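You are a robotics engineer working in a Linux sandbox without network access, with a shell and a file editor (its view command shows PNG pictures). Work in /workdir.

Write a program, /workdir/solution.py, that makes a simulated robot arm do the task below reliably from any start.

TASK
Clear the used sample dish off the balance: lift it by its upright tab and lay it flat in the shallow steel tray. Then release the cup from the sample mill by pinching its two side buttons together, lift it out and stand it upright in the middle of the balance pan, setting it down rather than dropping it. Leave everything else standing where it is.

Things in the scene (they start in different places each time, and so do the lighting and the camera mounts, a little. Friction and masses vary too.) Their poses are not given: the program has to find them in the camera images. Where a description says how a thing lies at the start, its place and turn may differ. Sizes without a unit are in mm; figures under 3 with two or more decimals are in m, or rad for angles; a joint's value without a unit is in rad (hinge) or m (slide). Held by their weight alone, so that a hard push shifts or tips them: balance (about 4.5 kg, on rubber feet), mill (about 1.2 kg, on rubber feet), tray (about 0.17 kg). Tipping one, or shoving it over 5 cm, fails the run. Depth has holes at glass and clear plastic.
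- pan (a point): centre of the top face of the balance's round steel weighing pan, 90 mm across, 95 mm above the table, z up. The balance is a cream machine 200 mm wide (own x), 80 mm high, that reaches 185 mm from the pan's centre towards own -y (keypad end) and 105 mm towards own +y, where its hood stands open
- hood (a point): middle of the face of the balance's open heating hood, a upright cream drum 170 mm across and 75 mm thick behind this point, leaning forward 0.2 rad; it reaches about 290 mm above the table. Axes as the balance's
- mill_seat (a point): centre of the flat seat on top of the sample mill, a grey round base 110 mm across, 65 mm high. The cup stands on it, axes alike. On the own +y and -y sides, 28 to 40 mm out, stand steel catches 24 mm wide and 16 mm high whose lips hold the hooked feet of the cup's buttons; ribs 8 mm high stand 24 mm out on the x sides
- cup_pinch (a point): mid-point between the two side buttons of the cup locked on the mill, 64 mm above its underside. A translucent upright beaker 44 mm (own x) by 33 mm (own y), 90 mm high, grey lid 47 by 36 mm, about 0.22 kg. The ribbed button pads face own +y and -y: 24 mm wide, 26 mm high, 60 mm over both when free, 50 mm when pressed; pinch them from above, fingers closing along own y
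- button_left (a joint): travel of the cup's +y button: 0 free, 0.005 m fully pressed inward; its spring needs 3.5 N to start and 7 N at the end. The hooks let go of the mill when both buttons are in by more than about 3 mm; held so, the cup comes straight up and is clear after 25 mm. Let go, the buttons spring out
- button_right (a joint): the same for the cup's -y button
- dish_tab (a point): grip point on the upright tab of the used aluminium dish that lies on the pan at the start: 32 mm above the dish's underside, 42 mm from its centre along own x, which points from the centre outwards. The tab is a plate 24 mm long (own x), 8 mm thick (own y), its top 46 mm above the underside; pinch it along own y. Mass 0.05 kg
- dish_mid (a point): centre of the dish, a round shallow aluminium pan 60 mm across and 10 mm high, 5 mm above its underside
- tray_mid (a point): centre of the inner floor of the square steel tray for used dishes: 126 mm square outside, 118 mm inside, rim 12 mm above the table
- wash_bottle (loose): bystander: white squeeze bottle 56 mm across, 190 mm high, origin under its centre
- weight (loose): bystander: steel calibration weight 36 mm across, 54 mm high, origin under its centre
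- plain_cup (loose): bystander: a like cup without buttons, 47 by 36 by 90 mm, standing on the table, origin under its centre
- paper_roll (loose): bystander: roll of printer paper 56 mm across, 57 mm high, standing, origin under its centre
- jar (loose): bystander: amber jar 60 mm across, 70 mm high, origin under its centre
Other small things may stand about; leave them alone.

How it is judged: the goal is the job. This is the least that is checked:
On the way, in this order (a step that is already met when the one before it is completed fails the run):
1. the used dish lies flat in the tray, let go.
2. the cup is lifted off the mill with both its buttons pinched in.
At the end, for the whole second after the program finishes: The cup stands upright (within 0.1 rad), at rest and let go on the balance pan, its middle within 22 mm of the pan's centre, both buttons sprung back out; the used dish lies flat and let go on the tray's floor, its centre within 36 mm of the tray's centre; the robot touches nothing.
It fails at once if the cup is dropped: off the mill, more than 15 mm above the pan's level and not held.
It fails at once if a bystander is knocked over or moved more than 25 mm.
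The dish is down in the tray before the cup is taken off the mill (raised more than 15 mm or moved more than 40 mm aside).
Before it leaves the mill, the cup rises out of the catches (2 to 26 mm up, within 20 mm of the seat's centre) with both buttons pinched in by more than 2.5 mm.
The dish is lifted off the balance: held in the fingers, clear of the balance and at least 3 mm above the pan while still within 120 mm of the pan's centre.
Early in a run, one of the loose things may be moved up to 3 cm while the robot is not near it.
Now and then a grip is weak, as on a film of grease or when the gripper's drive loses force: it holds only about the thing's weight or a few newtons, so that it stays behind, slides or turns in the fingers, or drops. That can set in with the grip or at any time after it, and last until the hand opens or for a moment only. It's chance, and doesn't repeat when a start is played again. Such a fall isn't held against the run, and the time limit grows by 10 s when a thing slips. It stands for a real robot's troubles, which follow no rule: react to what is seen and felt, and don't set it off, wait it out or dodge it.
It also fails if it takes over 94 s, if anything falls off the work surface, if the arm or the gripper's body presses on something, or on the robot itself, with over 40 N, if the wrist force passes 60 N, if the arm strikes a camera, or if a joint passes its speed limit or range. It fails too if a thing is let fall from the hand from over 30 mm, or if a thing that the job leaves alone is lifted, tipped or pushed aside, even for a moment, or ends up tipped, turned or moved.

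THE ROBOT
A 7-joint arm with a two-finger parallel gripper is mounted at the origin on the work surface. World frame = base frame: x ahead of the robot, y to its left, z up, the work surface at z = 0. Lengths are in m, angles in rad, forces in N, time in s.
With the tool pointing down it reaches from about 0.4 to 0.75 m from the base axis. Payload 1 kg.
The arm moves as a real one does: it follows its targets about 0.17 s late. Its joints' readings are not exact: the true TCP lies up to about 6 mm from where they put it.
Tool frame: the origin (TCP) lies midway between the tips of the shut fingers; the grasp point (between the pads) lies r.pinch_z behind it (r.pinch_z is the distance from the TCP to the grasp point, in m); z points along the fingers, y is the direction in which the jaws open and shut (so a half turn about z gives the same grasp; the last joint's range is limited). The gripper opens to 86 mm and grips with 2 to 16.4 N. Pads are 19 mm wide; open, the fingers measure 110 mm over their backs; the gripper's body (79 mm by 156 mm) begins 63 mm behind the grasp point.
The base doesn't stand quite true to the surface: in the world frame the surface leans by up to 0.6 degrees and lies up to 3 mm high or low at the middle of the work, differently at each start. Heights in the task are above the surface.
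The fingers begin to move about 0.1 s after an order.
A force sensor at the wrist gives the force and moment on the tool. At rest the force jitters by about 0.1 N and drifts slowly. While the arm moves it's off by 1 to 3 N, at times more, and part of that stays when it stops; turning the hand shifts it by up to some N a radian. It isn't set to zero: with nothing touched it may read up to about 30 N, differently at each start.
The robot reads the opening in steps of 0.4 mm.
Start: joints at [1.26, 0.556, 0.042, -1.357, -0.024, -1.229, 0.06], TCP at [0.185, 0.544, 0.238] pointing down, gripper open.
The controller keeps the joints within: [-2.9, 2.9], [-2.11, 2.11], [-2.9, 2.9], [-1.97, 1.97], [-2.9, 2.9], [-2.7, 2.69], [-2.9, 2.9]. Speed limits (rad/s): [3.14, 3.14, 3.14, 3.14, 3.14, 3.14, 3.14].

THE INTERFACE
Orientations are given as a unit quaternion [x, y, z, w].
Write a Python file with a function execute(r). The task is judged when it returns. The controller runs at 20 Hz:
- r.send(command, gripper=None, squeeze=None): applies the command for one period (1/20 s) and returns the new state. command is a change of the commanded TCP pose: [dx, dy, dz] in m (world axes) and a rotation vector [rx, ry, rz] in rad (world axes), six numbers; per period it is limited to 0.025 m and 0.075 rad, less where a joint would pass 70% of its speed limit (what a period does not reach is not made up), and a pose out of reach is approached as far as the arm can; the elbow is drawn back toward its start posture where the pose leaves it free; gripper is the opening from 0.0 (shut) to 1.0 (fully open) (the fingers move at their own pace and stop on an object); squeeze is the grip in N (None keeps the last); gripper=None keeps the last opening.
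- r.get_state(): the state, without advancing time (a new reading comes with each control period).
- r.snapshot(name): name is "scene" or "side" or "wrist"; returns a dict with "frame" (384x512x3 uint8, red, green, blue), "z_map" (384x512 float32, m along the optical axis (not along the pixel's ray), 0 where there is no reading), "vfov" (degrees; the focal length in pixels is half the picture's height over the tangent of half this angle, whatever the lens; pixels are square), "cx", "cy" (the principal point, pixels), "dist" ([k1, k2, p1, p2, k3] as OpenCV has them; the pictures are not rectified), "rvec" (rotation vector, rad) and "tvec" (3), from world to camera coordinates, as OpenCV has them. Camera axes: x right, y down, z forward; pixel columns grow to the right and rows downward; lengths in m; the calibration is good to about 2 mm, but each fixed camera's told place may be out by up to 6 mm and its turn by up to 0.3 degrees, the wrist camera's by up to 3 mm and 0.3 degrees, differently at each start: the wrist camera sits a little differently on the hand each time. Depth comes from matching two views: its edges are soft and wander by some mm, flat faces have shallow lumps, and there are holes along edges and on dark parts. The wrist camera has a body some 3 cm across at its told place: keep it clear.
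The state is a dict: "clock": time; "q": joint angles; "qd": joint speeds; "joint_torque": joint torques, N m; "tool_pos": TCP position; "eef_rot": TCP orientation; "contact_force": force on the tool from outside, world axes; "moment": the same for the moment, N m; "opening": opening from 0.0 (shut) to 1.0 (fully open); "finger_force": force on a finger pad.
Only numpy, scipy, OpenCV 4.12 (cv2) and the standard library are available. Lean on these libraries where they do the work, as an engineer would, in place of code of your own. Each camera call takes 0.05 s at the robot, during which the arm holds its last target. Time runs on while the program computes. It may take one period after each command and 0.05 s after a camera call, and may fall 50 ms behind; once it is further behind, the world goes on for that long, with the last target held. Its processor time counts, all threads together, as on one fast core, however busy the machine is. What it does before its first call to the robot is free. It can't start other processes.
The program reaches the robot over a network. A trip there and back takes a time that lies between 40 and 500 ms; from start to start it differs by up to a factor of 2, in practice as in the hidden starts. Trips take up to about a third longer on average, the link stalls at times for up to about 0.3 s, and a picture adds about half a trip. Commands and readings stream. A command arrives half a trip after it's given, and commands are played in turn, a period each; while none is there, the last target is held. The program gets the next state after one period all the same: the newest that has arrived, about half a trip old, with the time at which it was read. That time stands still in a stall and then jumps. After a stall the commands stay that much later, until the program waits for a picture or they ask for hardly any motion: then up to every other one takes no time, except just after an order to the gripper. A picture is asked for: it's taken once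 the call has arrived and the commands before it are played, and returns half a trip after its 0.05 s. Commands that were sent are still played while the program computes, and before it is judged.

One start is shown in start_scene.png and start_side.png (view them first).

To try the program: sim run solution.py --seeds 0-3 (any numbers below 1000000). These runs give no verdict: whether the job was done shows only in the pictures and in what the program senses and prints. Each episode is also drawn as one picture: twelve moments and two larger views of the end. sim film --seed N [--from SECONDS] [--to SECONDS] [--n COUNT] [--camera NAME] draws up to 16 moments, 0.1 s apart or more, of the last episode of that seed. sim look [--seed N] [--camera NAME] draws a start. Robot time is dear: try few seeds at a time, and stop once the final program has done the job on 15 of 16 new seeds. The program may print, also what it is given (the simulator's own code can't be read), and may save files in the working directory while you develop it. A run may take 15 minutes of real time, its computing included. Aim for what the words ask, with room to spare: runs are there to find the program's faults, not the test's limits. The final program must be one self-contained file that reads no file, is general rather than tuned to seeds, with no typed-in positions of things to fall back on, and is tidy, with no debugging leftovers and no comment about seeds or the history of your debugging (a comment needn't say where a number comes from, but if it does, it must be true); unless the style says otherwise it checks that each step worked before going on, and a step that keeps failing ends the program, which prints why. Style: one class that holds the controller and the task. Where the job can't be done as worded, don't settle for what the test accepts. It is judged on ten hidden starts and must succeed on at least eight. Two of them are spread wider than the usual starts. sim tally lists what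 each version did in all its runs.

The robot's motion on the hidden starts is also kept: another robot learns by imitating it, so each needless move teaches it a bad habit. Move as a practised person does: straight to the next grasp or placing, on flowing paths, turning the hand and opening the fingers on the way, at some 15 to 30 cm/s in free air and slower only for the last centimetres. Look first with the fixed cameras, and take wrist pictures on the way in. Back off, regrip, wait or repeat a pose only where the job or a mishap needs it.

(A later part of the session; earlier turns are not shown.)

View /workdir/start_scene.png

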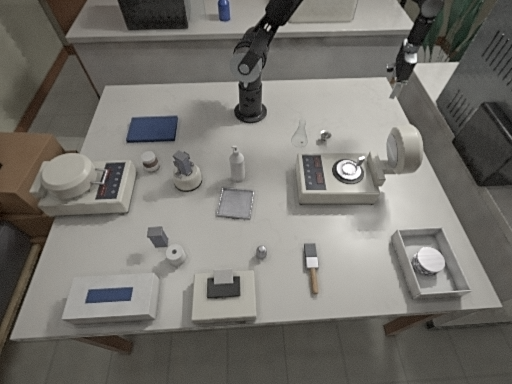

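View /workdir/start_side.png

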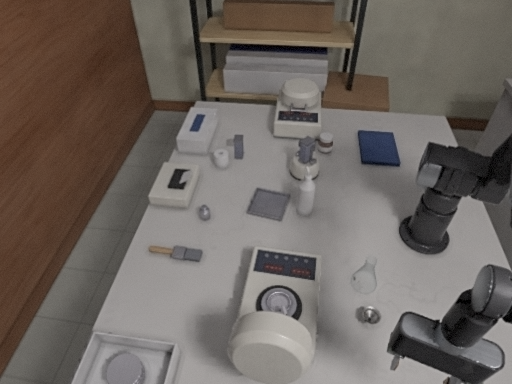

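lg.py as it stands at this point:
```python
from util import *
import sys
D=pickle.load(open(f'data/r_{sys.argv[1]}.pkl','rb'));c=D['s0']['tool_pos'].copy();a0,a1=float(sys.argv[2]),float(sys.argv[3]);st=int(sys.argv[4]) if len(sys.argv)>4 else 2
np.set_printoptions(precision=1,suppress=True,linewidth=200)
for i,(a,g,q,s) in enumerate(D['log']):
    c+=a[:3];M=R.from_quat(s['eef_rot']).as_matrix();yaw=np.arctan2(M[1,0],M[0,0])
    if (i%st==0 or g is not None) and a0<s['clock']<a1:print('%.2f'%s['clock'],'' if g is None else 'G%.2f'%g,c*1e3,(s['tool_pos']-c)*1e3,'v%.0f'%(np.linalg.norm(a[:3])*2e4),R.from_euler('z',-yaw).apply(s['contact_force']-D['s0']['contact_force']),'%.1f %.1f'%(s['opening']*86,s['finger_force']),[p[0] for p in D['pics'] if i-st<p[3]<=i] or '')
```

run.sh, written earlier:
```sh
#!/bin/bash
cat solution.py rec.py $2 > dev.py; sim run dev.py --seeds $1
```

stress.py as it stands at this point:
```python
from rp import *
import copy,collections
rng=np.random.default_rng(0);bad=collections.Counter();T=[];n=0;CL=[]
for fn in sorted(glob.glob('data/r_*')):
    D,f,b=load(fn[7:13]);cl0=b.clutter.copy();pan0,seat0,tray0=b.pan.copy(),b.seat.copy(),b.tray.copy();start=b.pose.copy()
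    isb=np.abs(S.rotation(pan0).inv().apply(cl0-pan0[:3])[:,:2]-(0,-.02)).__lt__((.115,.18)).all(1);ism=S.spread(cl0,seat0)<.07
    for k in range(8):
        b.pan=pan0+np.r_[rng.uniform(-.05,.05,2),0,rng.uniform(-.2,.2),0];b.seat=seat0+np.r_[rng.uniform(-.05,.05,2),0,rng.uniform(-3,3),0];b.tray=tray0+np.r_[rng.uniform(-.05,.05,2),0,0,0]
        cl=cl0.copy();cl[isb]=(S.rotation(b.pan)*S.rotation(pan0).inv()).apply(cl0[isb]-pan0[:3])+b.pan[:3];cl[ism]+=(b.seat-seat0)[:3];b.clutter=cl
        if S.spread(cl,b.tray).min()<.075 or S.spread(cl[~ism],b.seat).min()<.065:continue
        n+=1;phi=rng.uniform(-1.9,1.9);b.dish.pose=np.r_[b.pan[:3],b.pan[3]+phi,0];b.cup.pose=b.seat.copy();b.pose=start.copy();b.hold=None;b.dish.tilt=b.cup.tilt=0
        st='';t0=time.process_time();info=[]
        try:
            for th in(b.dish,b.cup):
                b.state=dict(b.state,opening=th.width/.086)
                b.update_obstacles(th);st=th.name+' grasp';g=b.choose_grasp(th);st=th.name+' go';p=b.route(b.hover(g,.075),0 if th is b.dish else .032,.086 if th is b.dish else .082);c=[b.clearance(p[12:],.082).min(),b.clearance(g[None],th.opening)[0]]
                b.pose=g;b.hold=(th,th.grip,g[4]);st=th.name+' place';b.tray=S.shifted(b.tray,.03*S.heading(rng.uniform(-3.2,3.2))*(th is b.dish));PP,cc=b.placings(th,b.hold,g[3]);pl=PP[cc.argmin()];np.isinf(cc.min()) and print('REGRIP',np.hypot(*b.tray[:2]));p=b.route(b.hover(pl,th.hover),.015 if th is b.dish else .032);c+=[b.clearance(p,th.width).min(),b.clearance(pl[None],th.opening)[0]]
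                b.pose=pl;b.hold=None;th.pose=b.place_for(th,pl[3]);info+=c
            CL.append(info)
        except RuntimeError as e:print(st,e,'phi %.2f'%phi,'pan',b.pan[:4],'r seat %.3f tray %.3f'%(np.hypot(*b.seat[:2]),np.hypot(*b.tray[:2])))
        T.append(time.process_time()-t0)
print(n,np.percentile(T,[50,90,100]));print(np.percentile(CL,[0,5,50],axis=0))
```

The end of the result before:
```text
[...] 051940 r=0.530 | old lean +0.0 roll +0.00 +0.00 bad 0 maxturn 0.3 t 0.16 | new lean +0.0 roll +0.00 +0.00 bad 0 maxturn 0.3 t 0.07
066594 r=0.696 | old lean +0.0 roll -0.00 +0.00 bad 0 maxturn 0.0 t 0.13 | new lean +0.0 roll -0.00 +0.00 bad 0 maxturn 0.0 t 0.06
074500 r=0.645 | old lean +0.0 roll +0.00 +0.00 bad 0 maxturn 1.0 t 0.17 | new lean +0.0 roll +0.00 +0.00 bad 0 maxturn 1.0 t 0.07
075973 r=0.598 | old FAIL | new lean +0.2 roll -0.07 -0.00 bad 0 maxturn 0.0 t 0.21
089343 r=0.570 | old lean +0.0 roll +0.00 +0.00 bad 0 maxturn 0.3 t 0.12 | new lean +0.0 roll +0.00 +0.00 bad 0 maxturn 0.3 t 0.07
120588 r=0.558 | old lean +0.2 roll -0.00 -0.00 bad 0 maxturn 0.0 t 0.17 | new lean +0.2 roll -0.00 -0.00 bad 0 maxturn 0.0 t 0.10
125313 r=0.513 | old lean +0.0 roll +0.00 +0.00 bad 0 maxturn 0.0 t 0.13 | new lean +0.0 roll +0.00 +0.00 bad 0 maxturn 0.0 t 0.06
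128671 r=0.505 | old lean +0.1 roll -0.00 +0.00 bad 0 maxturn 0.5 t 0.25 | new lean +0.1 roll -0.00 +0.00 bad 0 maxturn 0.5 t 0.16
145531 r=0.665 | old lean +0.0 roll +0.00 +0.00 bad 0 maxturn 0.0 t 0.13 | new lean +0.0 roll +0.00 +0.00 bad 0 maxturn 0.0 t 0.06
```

```bash
cd /workdir && sed -i "s/glob.glob('data\/r_\*')/glob.glob('data\/*.pkl')/; s/load(fn\[7:13\])/loadp(fn)/; s/range(8)/range(10)/; s/info+=c/info+=c+[abs(b.hand_roll(g)),abs(b.hand_roll(pl))]/; s/\[0,5,50\]/[0,5,50,95,100]/" stress.py && python3 stress.py; ./run.sh 303
```

```text
REGRIP 0.3519518846728764
dish grasp no room or reach to grasp and place the dish phi 1.40 pan [ 0.377   0.0856  0.095  -0.0159] r seat 0.714 tray 0.563
dish grasp no room or reach to grasp and place the dish phi 1.17 pan [ 0.3678  0.0679  0.095  -0.0491] r seat 0.682 tray 0.585
352 [0.7044 1.1195 1.5901]
[[0.0308 0.0154 0.     0.     0.     0.     0.     0.0143 0.0156 0.0213 0.     0.    ]
 [0.0345 0.0195 0.0173 0.0214 0.     0.     0.0176 0.0332 0.0329 0.0223 0.     0.    ]
 [0.0406 0.0264 0.0272 0.0481 0.     0.     0.0198 0.0375 0.0343 0.0264 0.     0.    ]
 [0.06   0.0312 0.0318 0.06   0.     0.0051 0.0205 0.0479 0.04   0.0482 0.     0.    ]
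 [0.06   0.0325 0.0333 0.06   0.1497 0.2    0.0206 0.052  0.0432 0.0573 0.     0.0132]]
seed 303: ran (26.72 s, 0.53 s of it while the program computed)
  peaks (forces smoothed over 0.04 s; joint_speed as a share of its limit): {'wrist_N': 7.9, 'joint_speed': 0.43}
  printed:
     12.5 s  the dish is in its place
     23.0 s  the cup is in its place
     24.6 s  done
    TAG 075973
seed 303 drawn, picture: /workdir/pics/film_109_303.png
1 run
```

```bash
cd /workdir && python3 lg.py 075973 3.5 8 3; sim film --seed 303 --from 4 --to 8 --n 12 --camera wrist
```

View /workdir/pics/film_109_303.png

```text
3.64  [366.9 123.6 218.6] [-71.9  42.4  60.6] v258 [-0.3 -1.9  1.2] 40.1 0.0 
3.79  [388.  124.8 196.9] [-65.2  20.6  65.1] v168 [-0.8 -0.5  0.1] 40.1 0.0 
3.93  [397.3 128.  185.9] [-46.3   4.1  55.3] v63 [-0.4 -2.   0.2] 40.1 0.0 
4.47  [398.5 128.6 184. ] [0.5 0.5 9. ] v8 [-1.3 -1.3  0.8] 40.1 0.0 ['wrist']
4.64  [398.9 132.9 176.6] [ 1.  -3.8 15.3] v91 [-1.4 -1.   0.9] 40.1 0.0 
4.79  [400.5 150.7 160.6] [  0.6 -21.   30.6] v189 [-0.9 -1.3  0.9] 40.1 0.0 
4.94  [400.9 159.1 138.2] [  3.5 -25.9  48.4] v144 [-0.7 -1.1  1.4] 40.1 0.0 
5.08  [400.7 159.1 123.5] [  3.5 -14.7  49.4] v79 [-1.  -1.7  0.9] 40.1 0.0 
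5.22  [400.6 159.  115.3] [ 2.8 -2.6 37.5] v44 [-1.4 -0.3  1.7] 40.1 0.0 
5.38  [400.5 159.  110.3] [ 1.5  1.7 24.5] v28 [-1.  -1.1  0.3] 40.1 0.0 
5.53  [400.5 159.  109.2] [ 1.7  1.1 16. ] v0 [-1.2 -1.   0.9] 40.1 0.0 
5.69 G0.00 [400.5 159.  109.2] [ 2.   1.3 10.9] v0 [-1.3 -1.6  1.3] 40.1 0.0 
6.35  [400.5 159.  109.2] [1.9 0.4 6.3] v0 [-1.4 -1.3  2.9] 7.9 16.4 ['scene']
6.51  [400.5 159.  110.9] [1.8 0.4 4.5] v23 [-1.4 -1.7  4.5] 7.9 16.4 
6.66  [400.6 159.  116.1] [ 1.7  0.4 -0.8] v35 [-1.7 -1.5  7.3] 7.9 16.4 
6.77  [400.7 159.1 121.8] [ 1.7  0.4 -6.3] v42 [-1.6 -1.   4.4] 7.9 16.4 
6.96  [405.3 159.1 129.5] [ -3.7   0.2 -10.2] v76 [-1.5 -1.2  0.4] 7.9 16.4 
7.11  [416.3 155.5 141.9] [-13.5   3.8 -17.5] v135 [-0.7 -1.3  0.5] 7.9 16.4 
7.25  [433.4 138.3 159.4] [-30.1  20.9 -29.4] v237 [-1.6 -0.9  0.7] 7.9 16.4 
7.42  [451.5 106.2 174.7] [-42.8  53.5 -34.7] v269 [-1.9 -1.   1.3] 7.9 16.4 
7.55  [466.   69.8 184.4] [-47.8  82.8 -33.4] v270 [-1.8 -2.6 -0.2] 7.9 16.4 
7.71  [477.9  31.5 190.3] [-39.3  97.7 -21.3] v270 [-1.4 -2.3  0.4] 7.9 16.4 
7.85  [487.9  -7.6 193.4] [-33.4 106.8 -11.8] v270 [-1.6 -0.3 -0.2] 7.9 16.4 
picture: /workdir/pics/part_1_303.png
```

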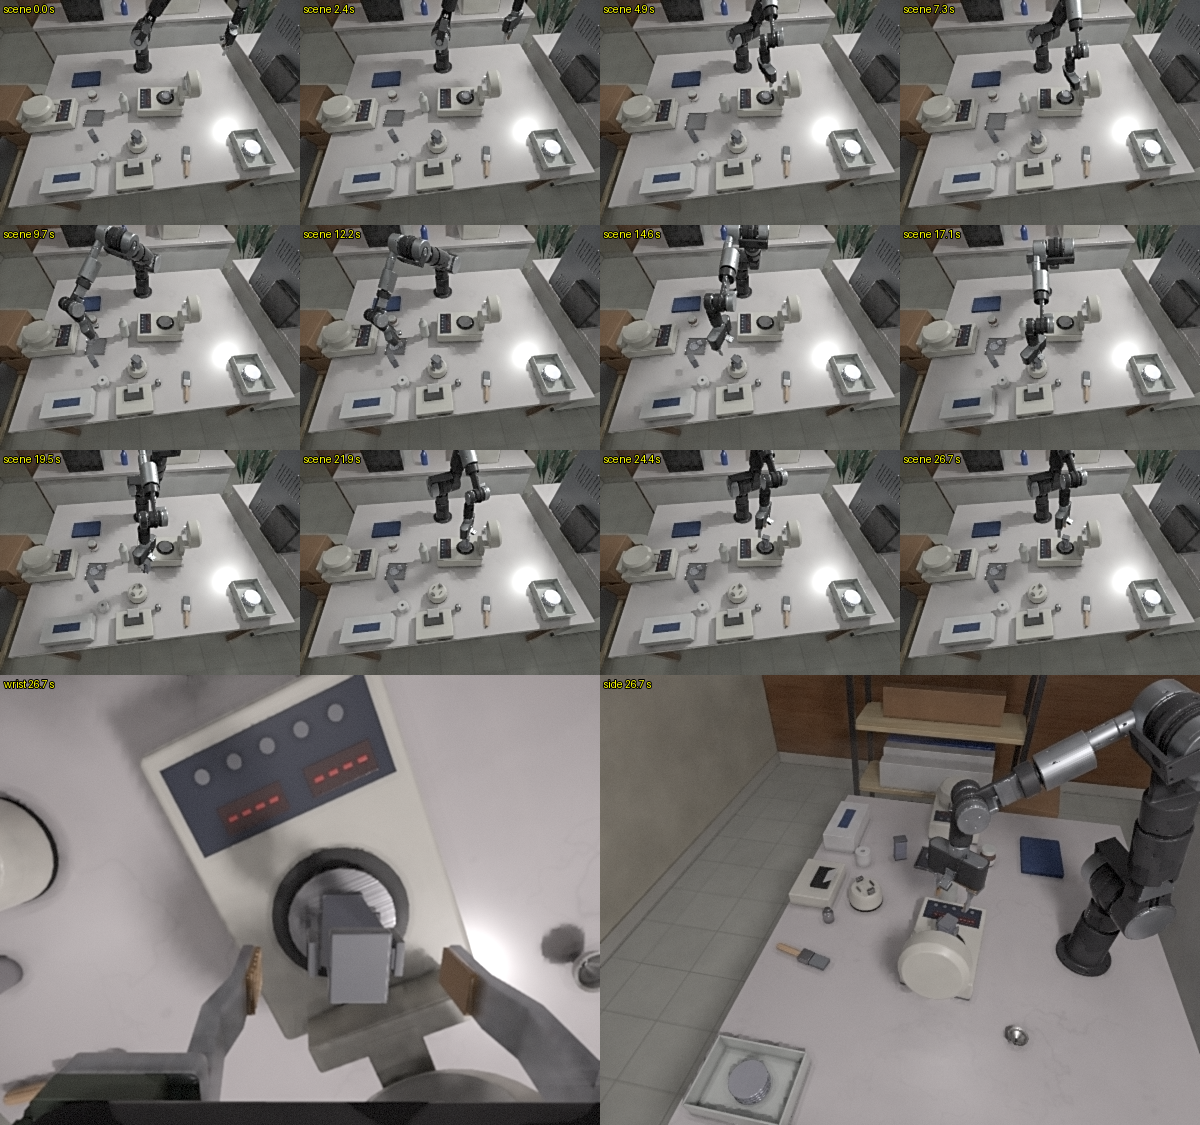

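```bash
cd /workdir && awk 'length>108{print FNR": "length}' solution.py; python3 -m pyflakes solution.py 2>&1 | head; md5sum solution.py && sim run solution.py --seeds 308-315 | grep -v drawn
```

```text
caab6e560abe00bf4ca930527e7995c8  solution.py
seed 308: ran (24.08 s, 0.48 s of it while the program computed)
  peaks (forces smoothed over 0.04 s; joint_speed as a share of its limit): {'wrist_N': 3.32, 'joint_speed': 0.41}
  printed:
     10.5 s  the dish is in its place
     21.1 s  the cup is in its place
     22.6 s  done
seed 309: ran (23.72 s, 0.38 s of it while the program computed)
  peaks (forces smoothed over 0.04 s; joint_speed as a share of its limit): {'wrist_N': 6.53, 'joint_speed': 0.25}
  printed:
      9.9 s  the dish is in its place
     20.7 s  the cup is in its place
     22.3 s  done
seed 310: ran (24.0 s, 0.36 s of it while the program computed)
  peaks (forces smoothed over 0.04 s; joint_speed as a share of its limit): {'wrist_N': 8.77, 'joint_speed': 0.26}
  printed:
     10.6 s  the dish is in its place
     20.7 s  the cup is in its place
     22.6 s  done
seed 311: ran (24.73 s, 0.38 s of it while the program computed)
  peaks (forces smoothed over 0.04 s; joint_speed as a share of its limit): {'wrist_N': 6.74, 'joint_speed': 0.23}
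  printed:
     10.9 s  the dish is in its place
     21.6 s  the cup is in its place
     23.2 s  done
seed 312: ran (24.41 s, 0.39 s of it while the program computed)
  peaks (forces smoothed over 0.04 s; joint_speed as a share of its limit): {'wrist_N': 7.01, 'joint_speed': 0.24}
  printed:
     11.7 s  the dish is in its place
     21.3 s  the cup is in its place
     22.9 s  done
seed 313: ran (25.42 s, 0.49 s of it while the program computed)
  peaks (forces smoothed over 0.04 s; joint_speed as a share of its limit): {'wrist_N': 6.1, 'joint_speed': 0.43}
  printed:
      9.1 s  the dish has shifted in the grip, turning by 0.18 rad
     12.9 s  the dish is in its place
     22.4 s  the cup is in its place
     23.9 s  done
seed 314: ran (25.99 s, 0.41 s of it while the program computed)
  peaks (forces smoothed over 0.04 s; joint_speed as a share of its limit): {'wrist_N': 4.89, 'joint_speed': 0.3}
  printed:
     11.7 s  the dish is in its place
     22.9 s  the cup is in its place
     24.4 s  done
seed 315: ran (23.24 s, 0.37 s of it while the program computed)
  peaks (forces smoothed over 0.04 s; joint_speed as a share of its limit): {'wrist_N': 3.38, 'joint_speed': 0.28}
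  printed:
     10.1 s  the dish is in its place
     20.3 s  the cup is in its place
     21.8 s  done
8 run
```

```bash
cd /workdir && sim run solution.py --seeds 316-323 | grep -v drawn; ls pics | grep -E "_3(0[89]|1[0-9]|2[0-3]).png"
```

```text
seed 316: ran (23.85 s, 0.57 s of it while the program computed)
  peaks (forces smoothed over 0.04 s; joint_speed as a share of its limit): {'wrist_N': 3.87, 'joint_speed': 0.26}
  printed:
     10.6 s  the dish is in its place
     20.9 s  the cup is in its place
     22.4 s  done
seed 317: ran (26.47 s, 0.7 s of it while the program computed)
  peaks (forces smoothed over 0.04 s; joint_speed as a share of its limit): {'wrist_N': 4.76, 'joint_speed': 0.29}
  printed:
     12.5 s  the dish is in its place
     23.4 s  the cup is in its place
     24.9 s  done
seed 318: ran (22.97 s, 0.55 s of it while the program computed)
  peaks (forces smoothed over 0.04 s; joint_speed as a share of its limit): {'wrist_N': 7.12, 'joint_speed': 0.2}
  printed:
     10.1 s  the dish is in its place
     20.0 s  the cup is in its place
     21.5 s  done
seed 319: ran (24.63 s, 0.73 s of it while the program computed)
  peaks (forces smoothed over 0.04 s; joint_speed as a share of its limit): {'wrist_N': 5.38, 'joint_speed': 0.23}
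  printed:
     11.2 s  the dish is in its place
     21.5 s  the cup is in its place
     23.1 s  done
seed 320: ran (24.73 s, 0.71 s of it while the program computed)
  peaks (forces smoothed over 0.04 s; joint_speed as a share of its limit): {'wrist_N': 3.01, 'joint_speed': 0.46}
  printed:
     11.4 s  the dish is in its place
     21.7 s  the cup is in its place
     23.3 s  done
seed 321: ran (25.07 s, 0.84 s of it while the program computed)
  peaks (forces smoothed over 0.04 s; joint_speed as a share of its limit): {'wrist_N': 4.75, 'joint_speed': 0.2}
  printed:
     11.7 s  the dish is in its place
     22.1 s  the cup is in its place
     23.6 s  done
seed 322: ran (25.4 s, 0.77 s of it while the program computed)
  peaks (forces smoothed over 0.04 s; joint_speed as a share of its limit): {'wrist_N': 4.81, 'joint_speed': 0.41}
  printed:
     13.2 s  the dish is in its place
     22.4 s  the cup is in its place
     23.9 s  done
seed 323: ran (26.32 s, 0.79 s of it while the program computed)
  peaks (forces smoothed over 0.04 s; joint_speed as a share of its limit): {'wrist_N': 6.19, 'joint_speed': 0.26}
  printed:
     12.4 s  the dish is in its place
     23.3 s  the cup is in its place
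     24.9 s  done
8 run
film_117_308.png
film_117_309.png
film_117_310.png
film_117_311.png
film_117_312.png
film_117_313.png
film_117_314.png
film_117_315.png
film_125_316.png
film_125_317.png
film_125_318.png
film_125_319.png
film_125_320.png
film_125_321.png
film_125_322.png
film_125_323.png
```

```bash
cd /workdir && python3 - <<'E'
import cv2,numpy as np,glob
fs=sorted(glob.glob('pics/film_117_3*.png')+glob.glob('pics/film_125_3*.png'),key=lambda s:s[-7:])
for k in range(2):
    rows=[]
    for f in fs[k*8:k*8+8]:
        im=cv2.imread(f)
        a=cv2.resize(im[50:200,40:260],None,fx=1.6,fy=1.6,interpolation=cv2.INTER_CUBIC);b=cv2.resize(im[500:650,940:1160],None,fx=1.6,fy=1.6,interpolation=cv2.INTER_CUBIC)
        w=cv2.resize(im[675:,:600],(320,240));r=np.hstack([a,b,w]);cv2.putText(r,f[-7:-4],(5,20),0,.7,(0,255,255),2);rows.append(r)
    cv2.imwrite(f'sheet{k}.png',np.hstack([np.vstack(rows[:4]),np.vstack(rows[4:])]))
E
sim tally | tail -25
```

View /workdir/sheet0.png

View /workdir/sheet1.png

```text
versions 1-8: 37 runs
version 9, dev.py: 4 runs, on seeds 15-18; peak wrist force 7 N, highest fall 109 mm, largest shift of a thing to be left alone 0 mm
version 10, dev.py: 6 runs, on seeds 15-20; peak wrist force 9 N, highest fall 106 mm, largest shift of a thing to be left alone 5 mm
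version 11, dev.py: 3 runs, on seeds 15-16,18; peak wrist force 8 N, highest fall 113 mm, largest shift of a thing to be left alone 0 mm
version 12, dev.py: 3 runs, on seeds 21-23; peak wrist force 6 N, highest fall 7 mm, largest shift of a thing to be left alone 0 mm
version 13, dev.py: 3 runs, on seeds 24-26; peak wrist force 5 N, highest fall 33 mm, largest shift of a thing to be left alone 20 mm
version 14, dev.py: 12 runs, on seeds 100-111; peak wrist force 9 N, highest fall 0 mm, largest shift of a thing to be left alone 0 mm
version 15, probe.py: 24 runs, on seeds 200-223; peak wrist force 2 N, highest fall 0 mm, largest shift of a thing to be left alone 0 mm
version 16, dev.py: 6 runs, on seeds 201,205,209-210,212,223; peak wrist force 11 N, highest fall 0 mm, largest shift of a thing to be left alone 0 mm
version 17, dev.py: 2 runs, on seeds 223,303; peak wrist force 4 N, highest fall 0 mm, largest shift of a thing to be left alone 0 mm
version 18, solution.py: 8 runs, on seeds 300-307; peak wrist force 7 N, highest fall 0 mm, largest shift of a thing to be left alone 0 mm
version 19, dev.py: 1 runs, on seeds 303; peak wrist force 8 N, highest fall 0 mm, largest shift of a thing to be left alone 0 mm
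version 20, solution.py as it stands: 16 runs, on seeds 308-323; peak wrist force 9 N, highest fall 0 mm, largest shift of a thing to be left alone 0 mm
```

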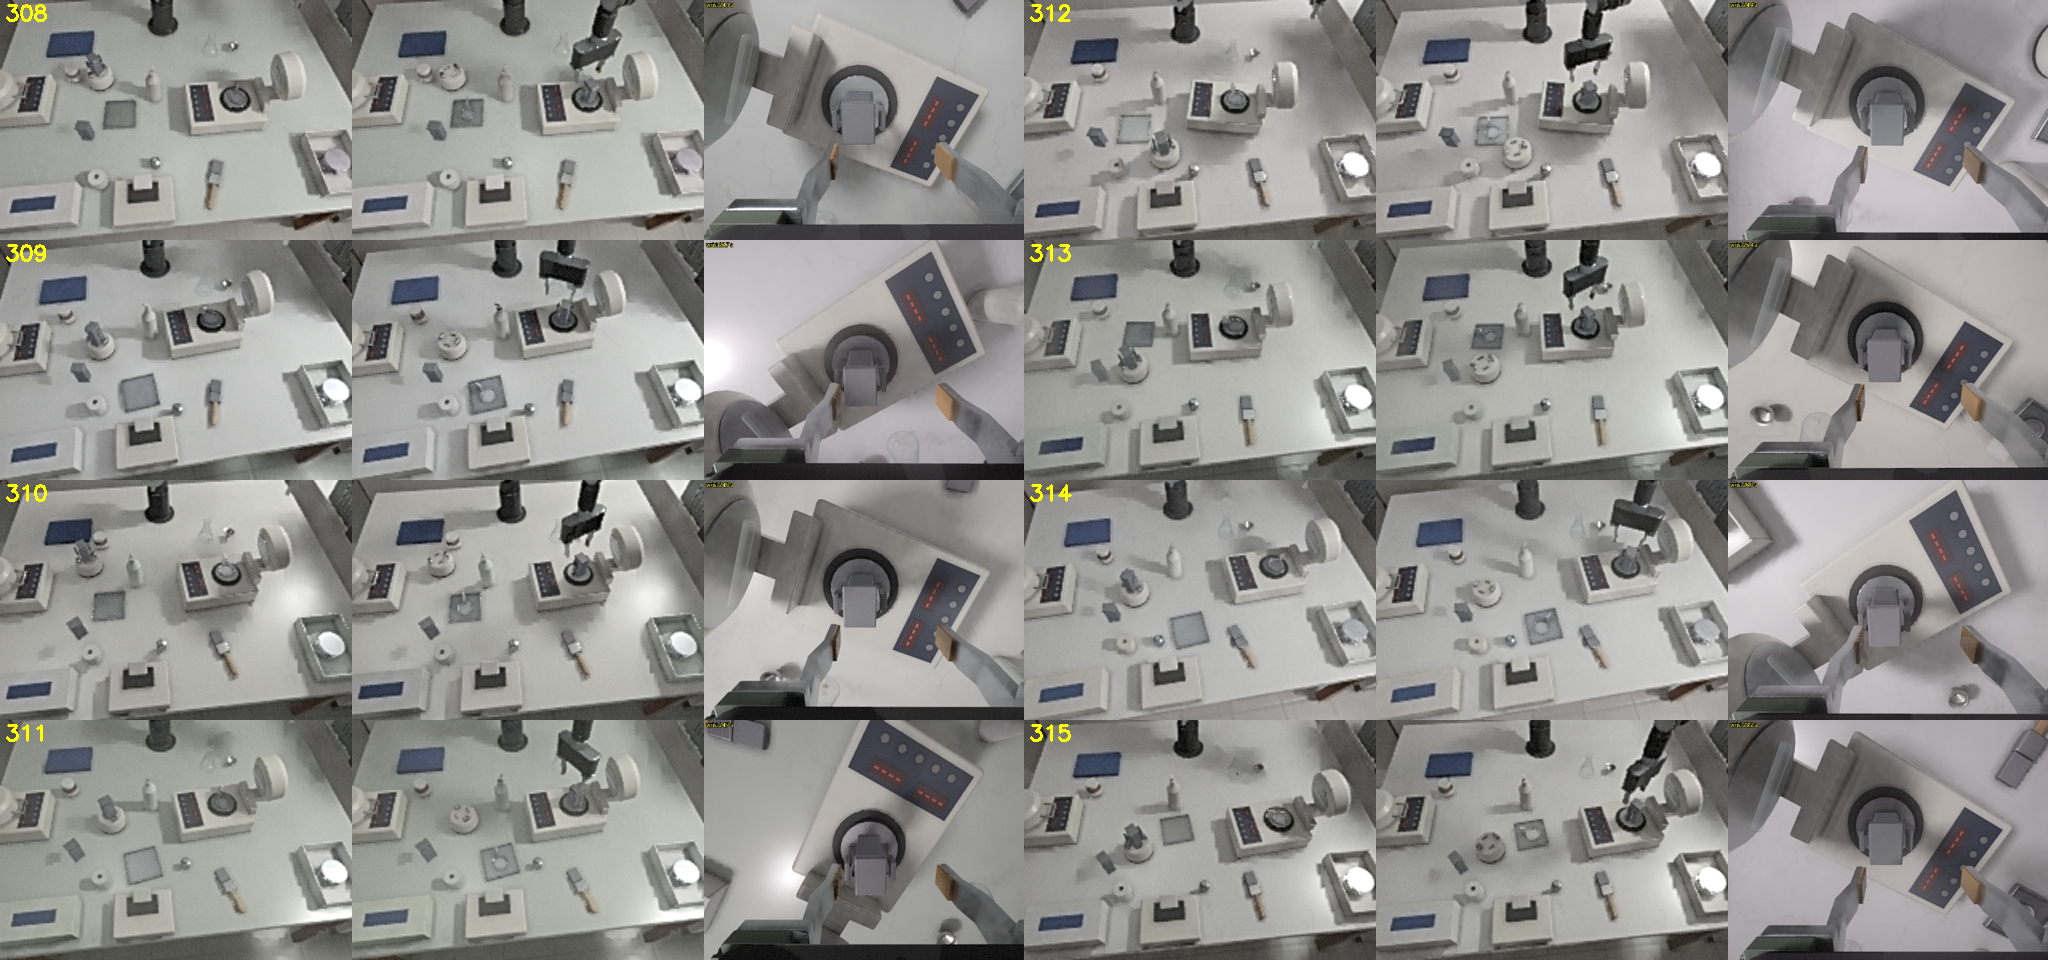

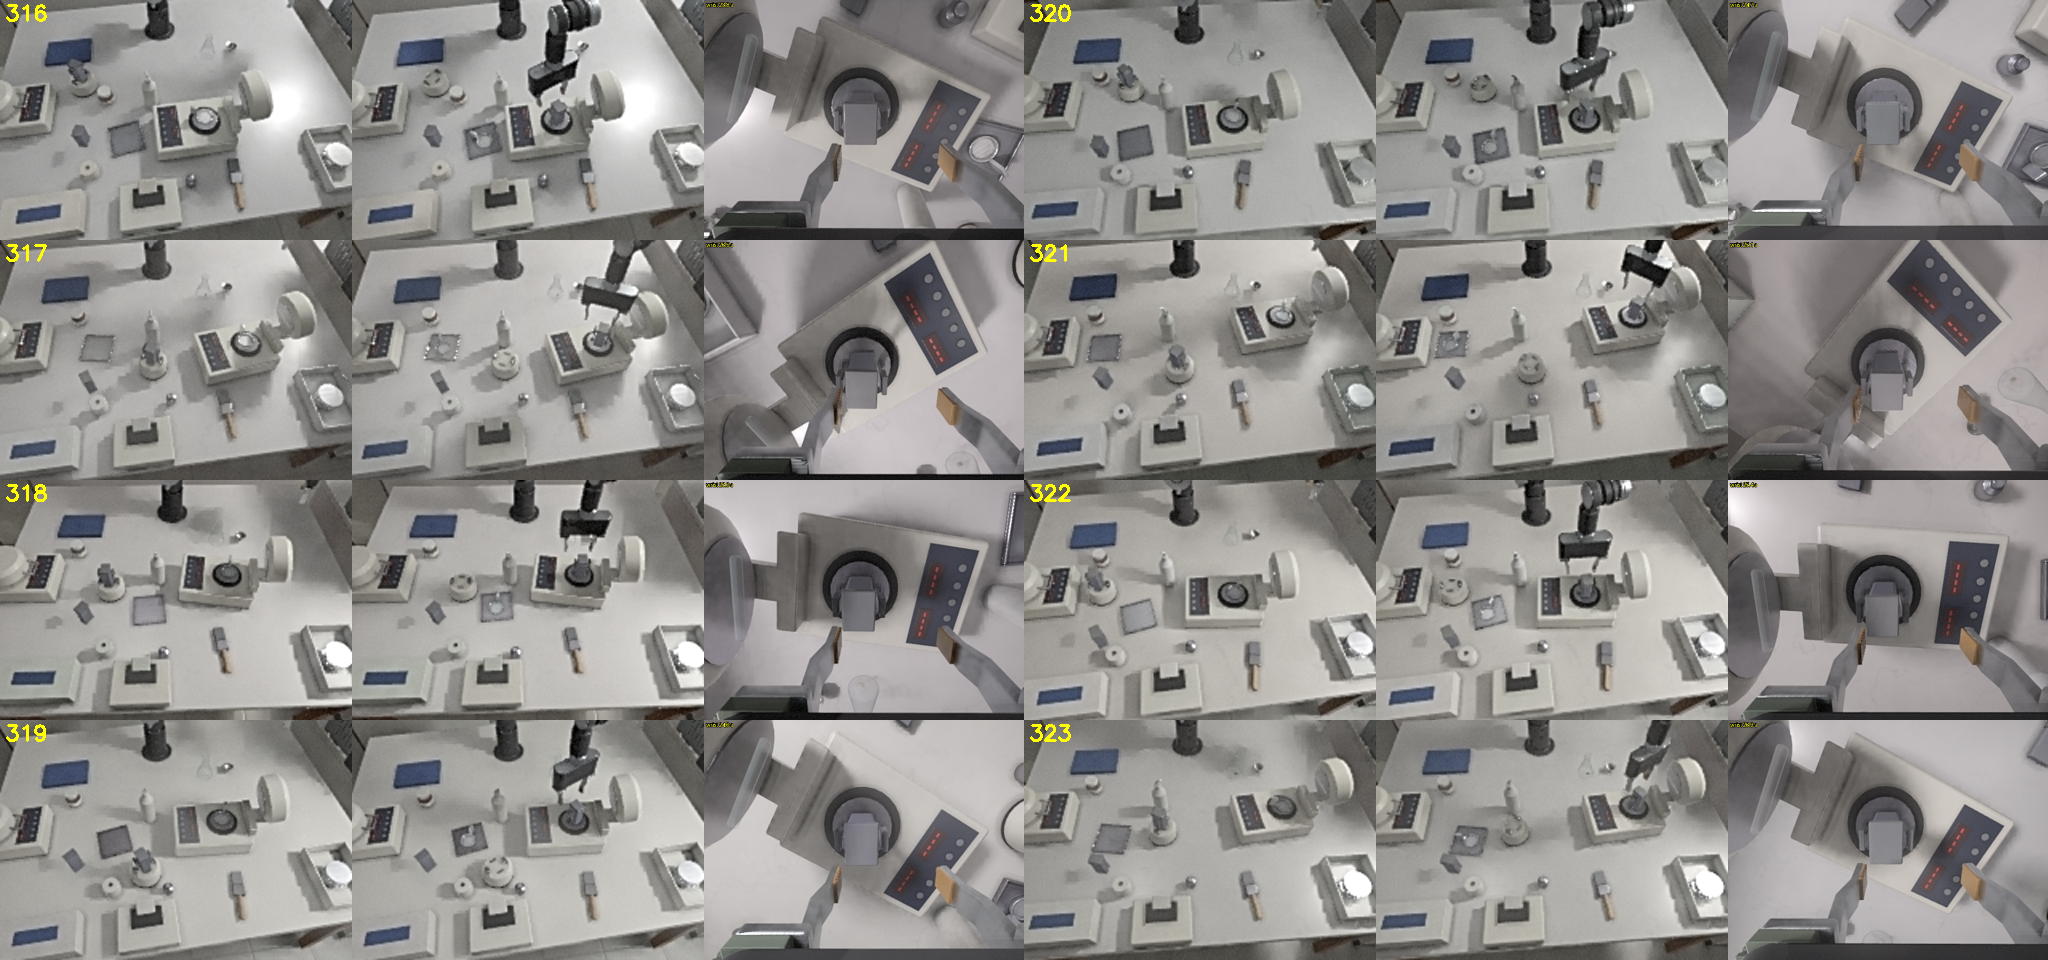

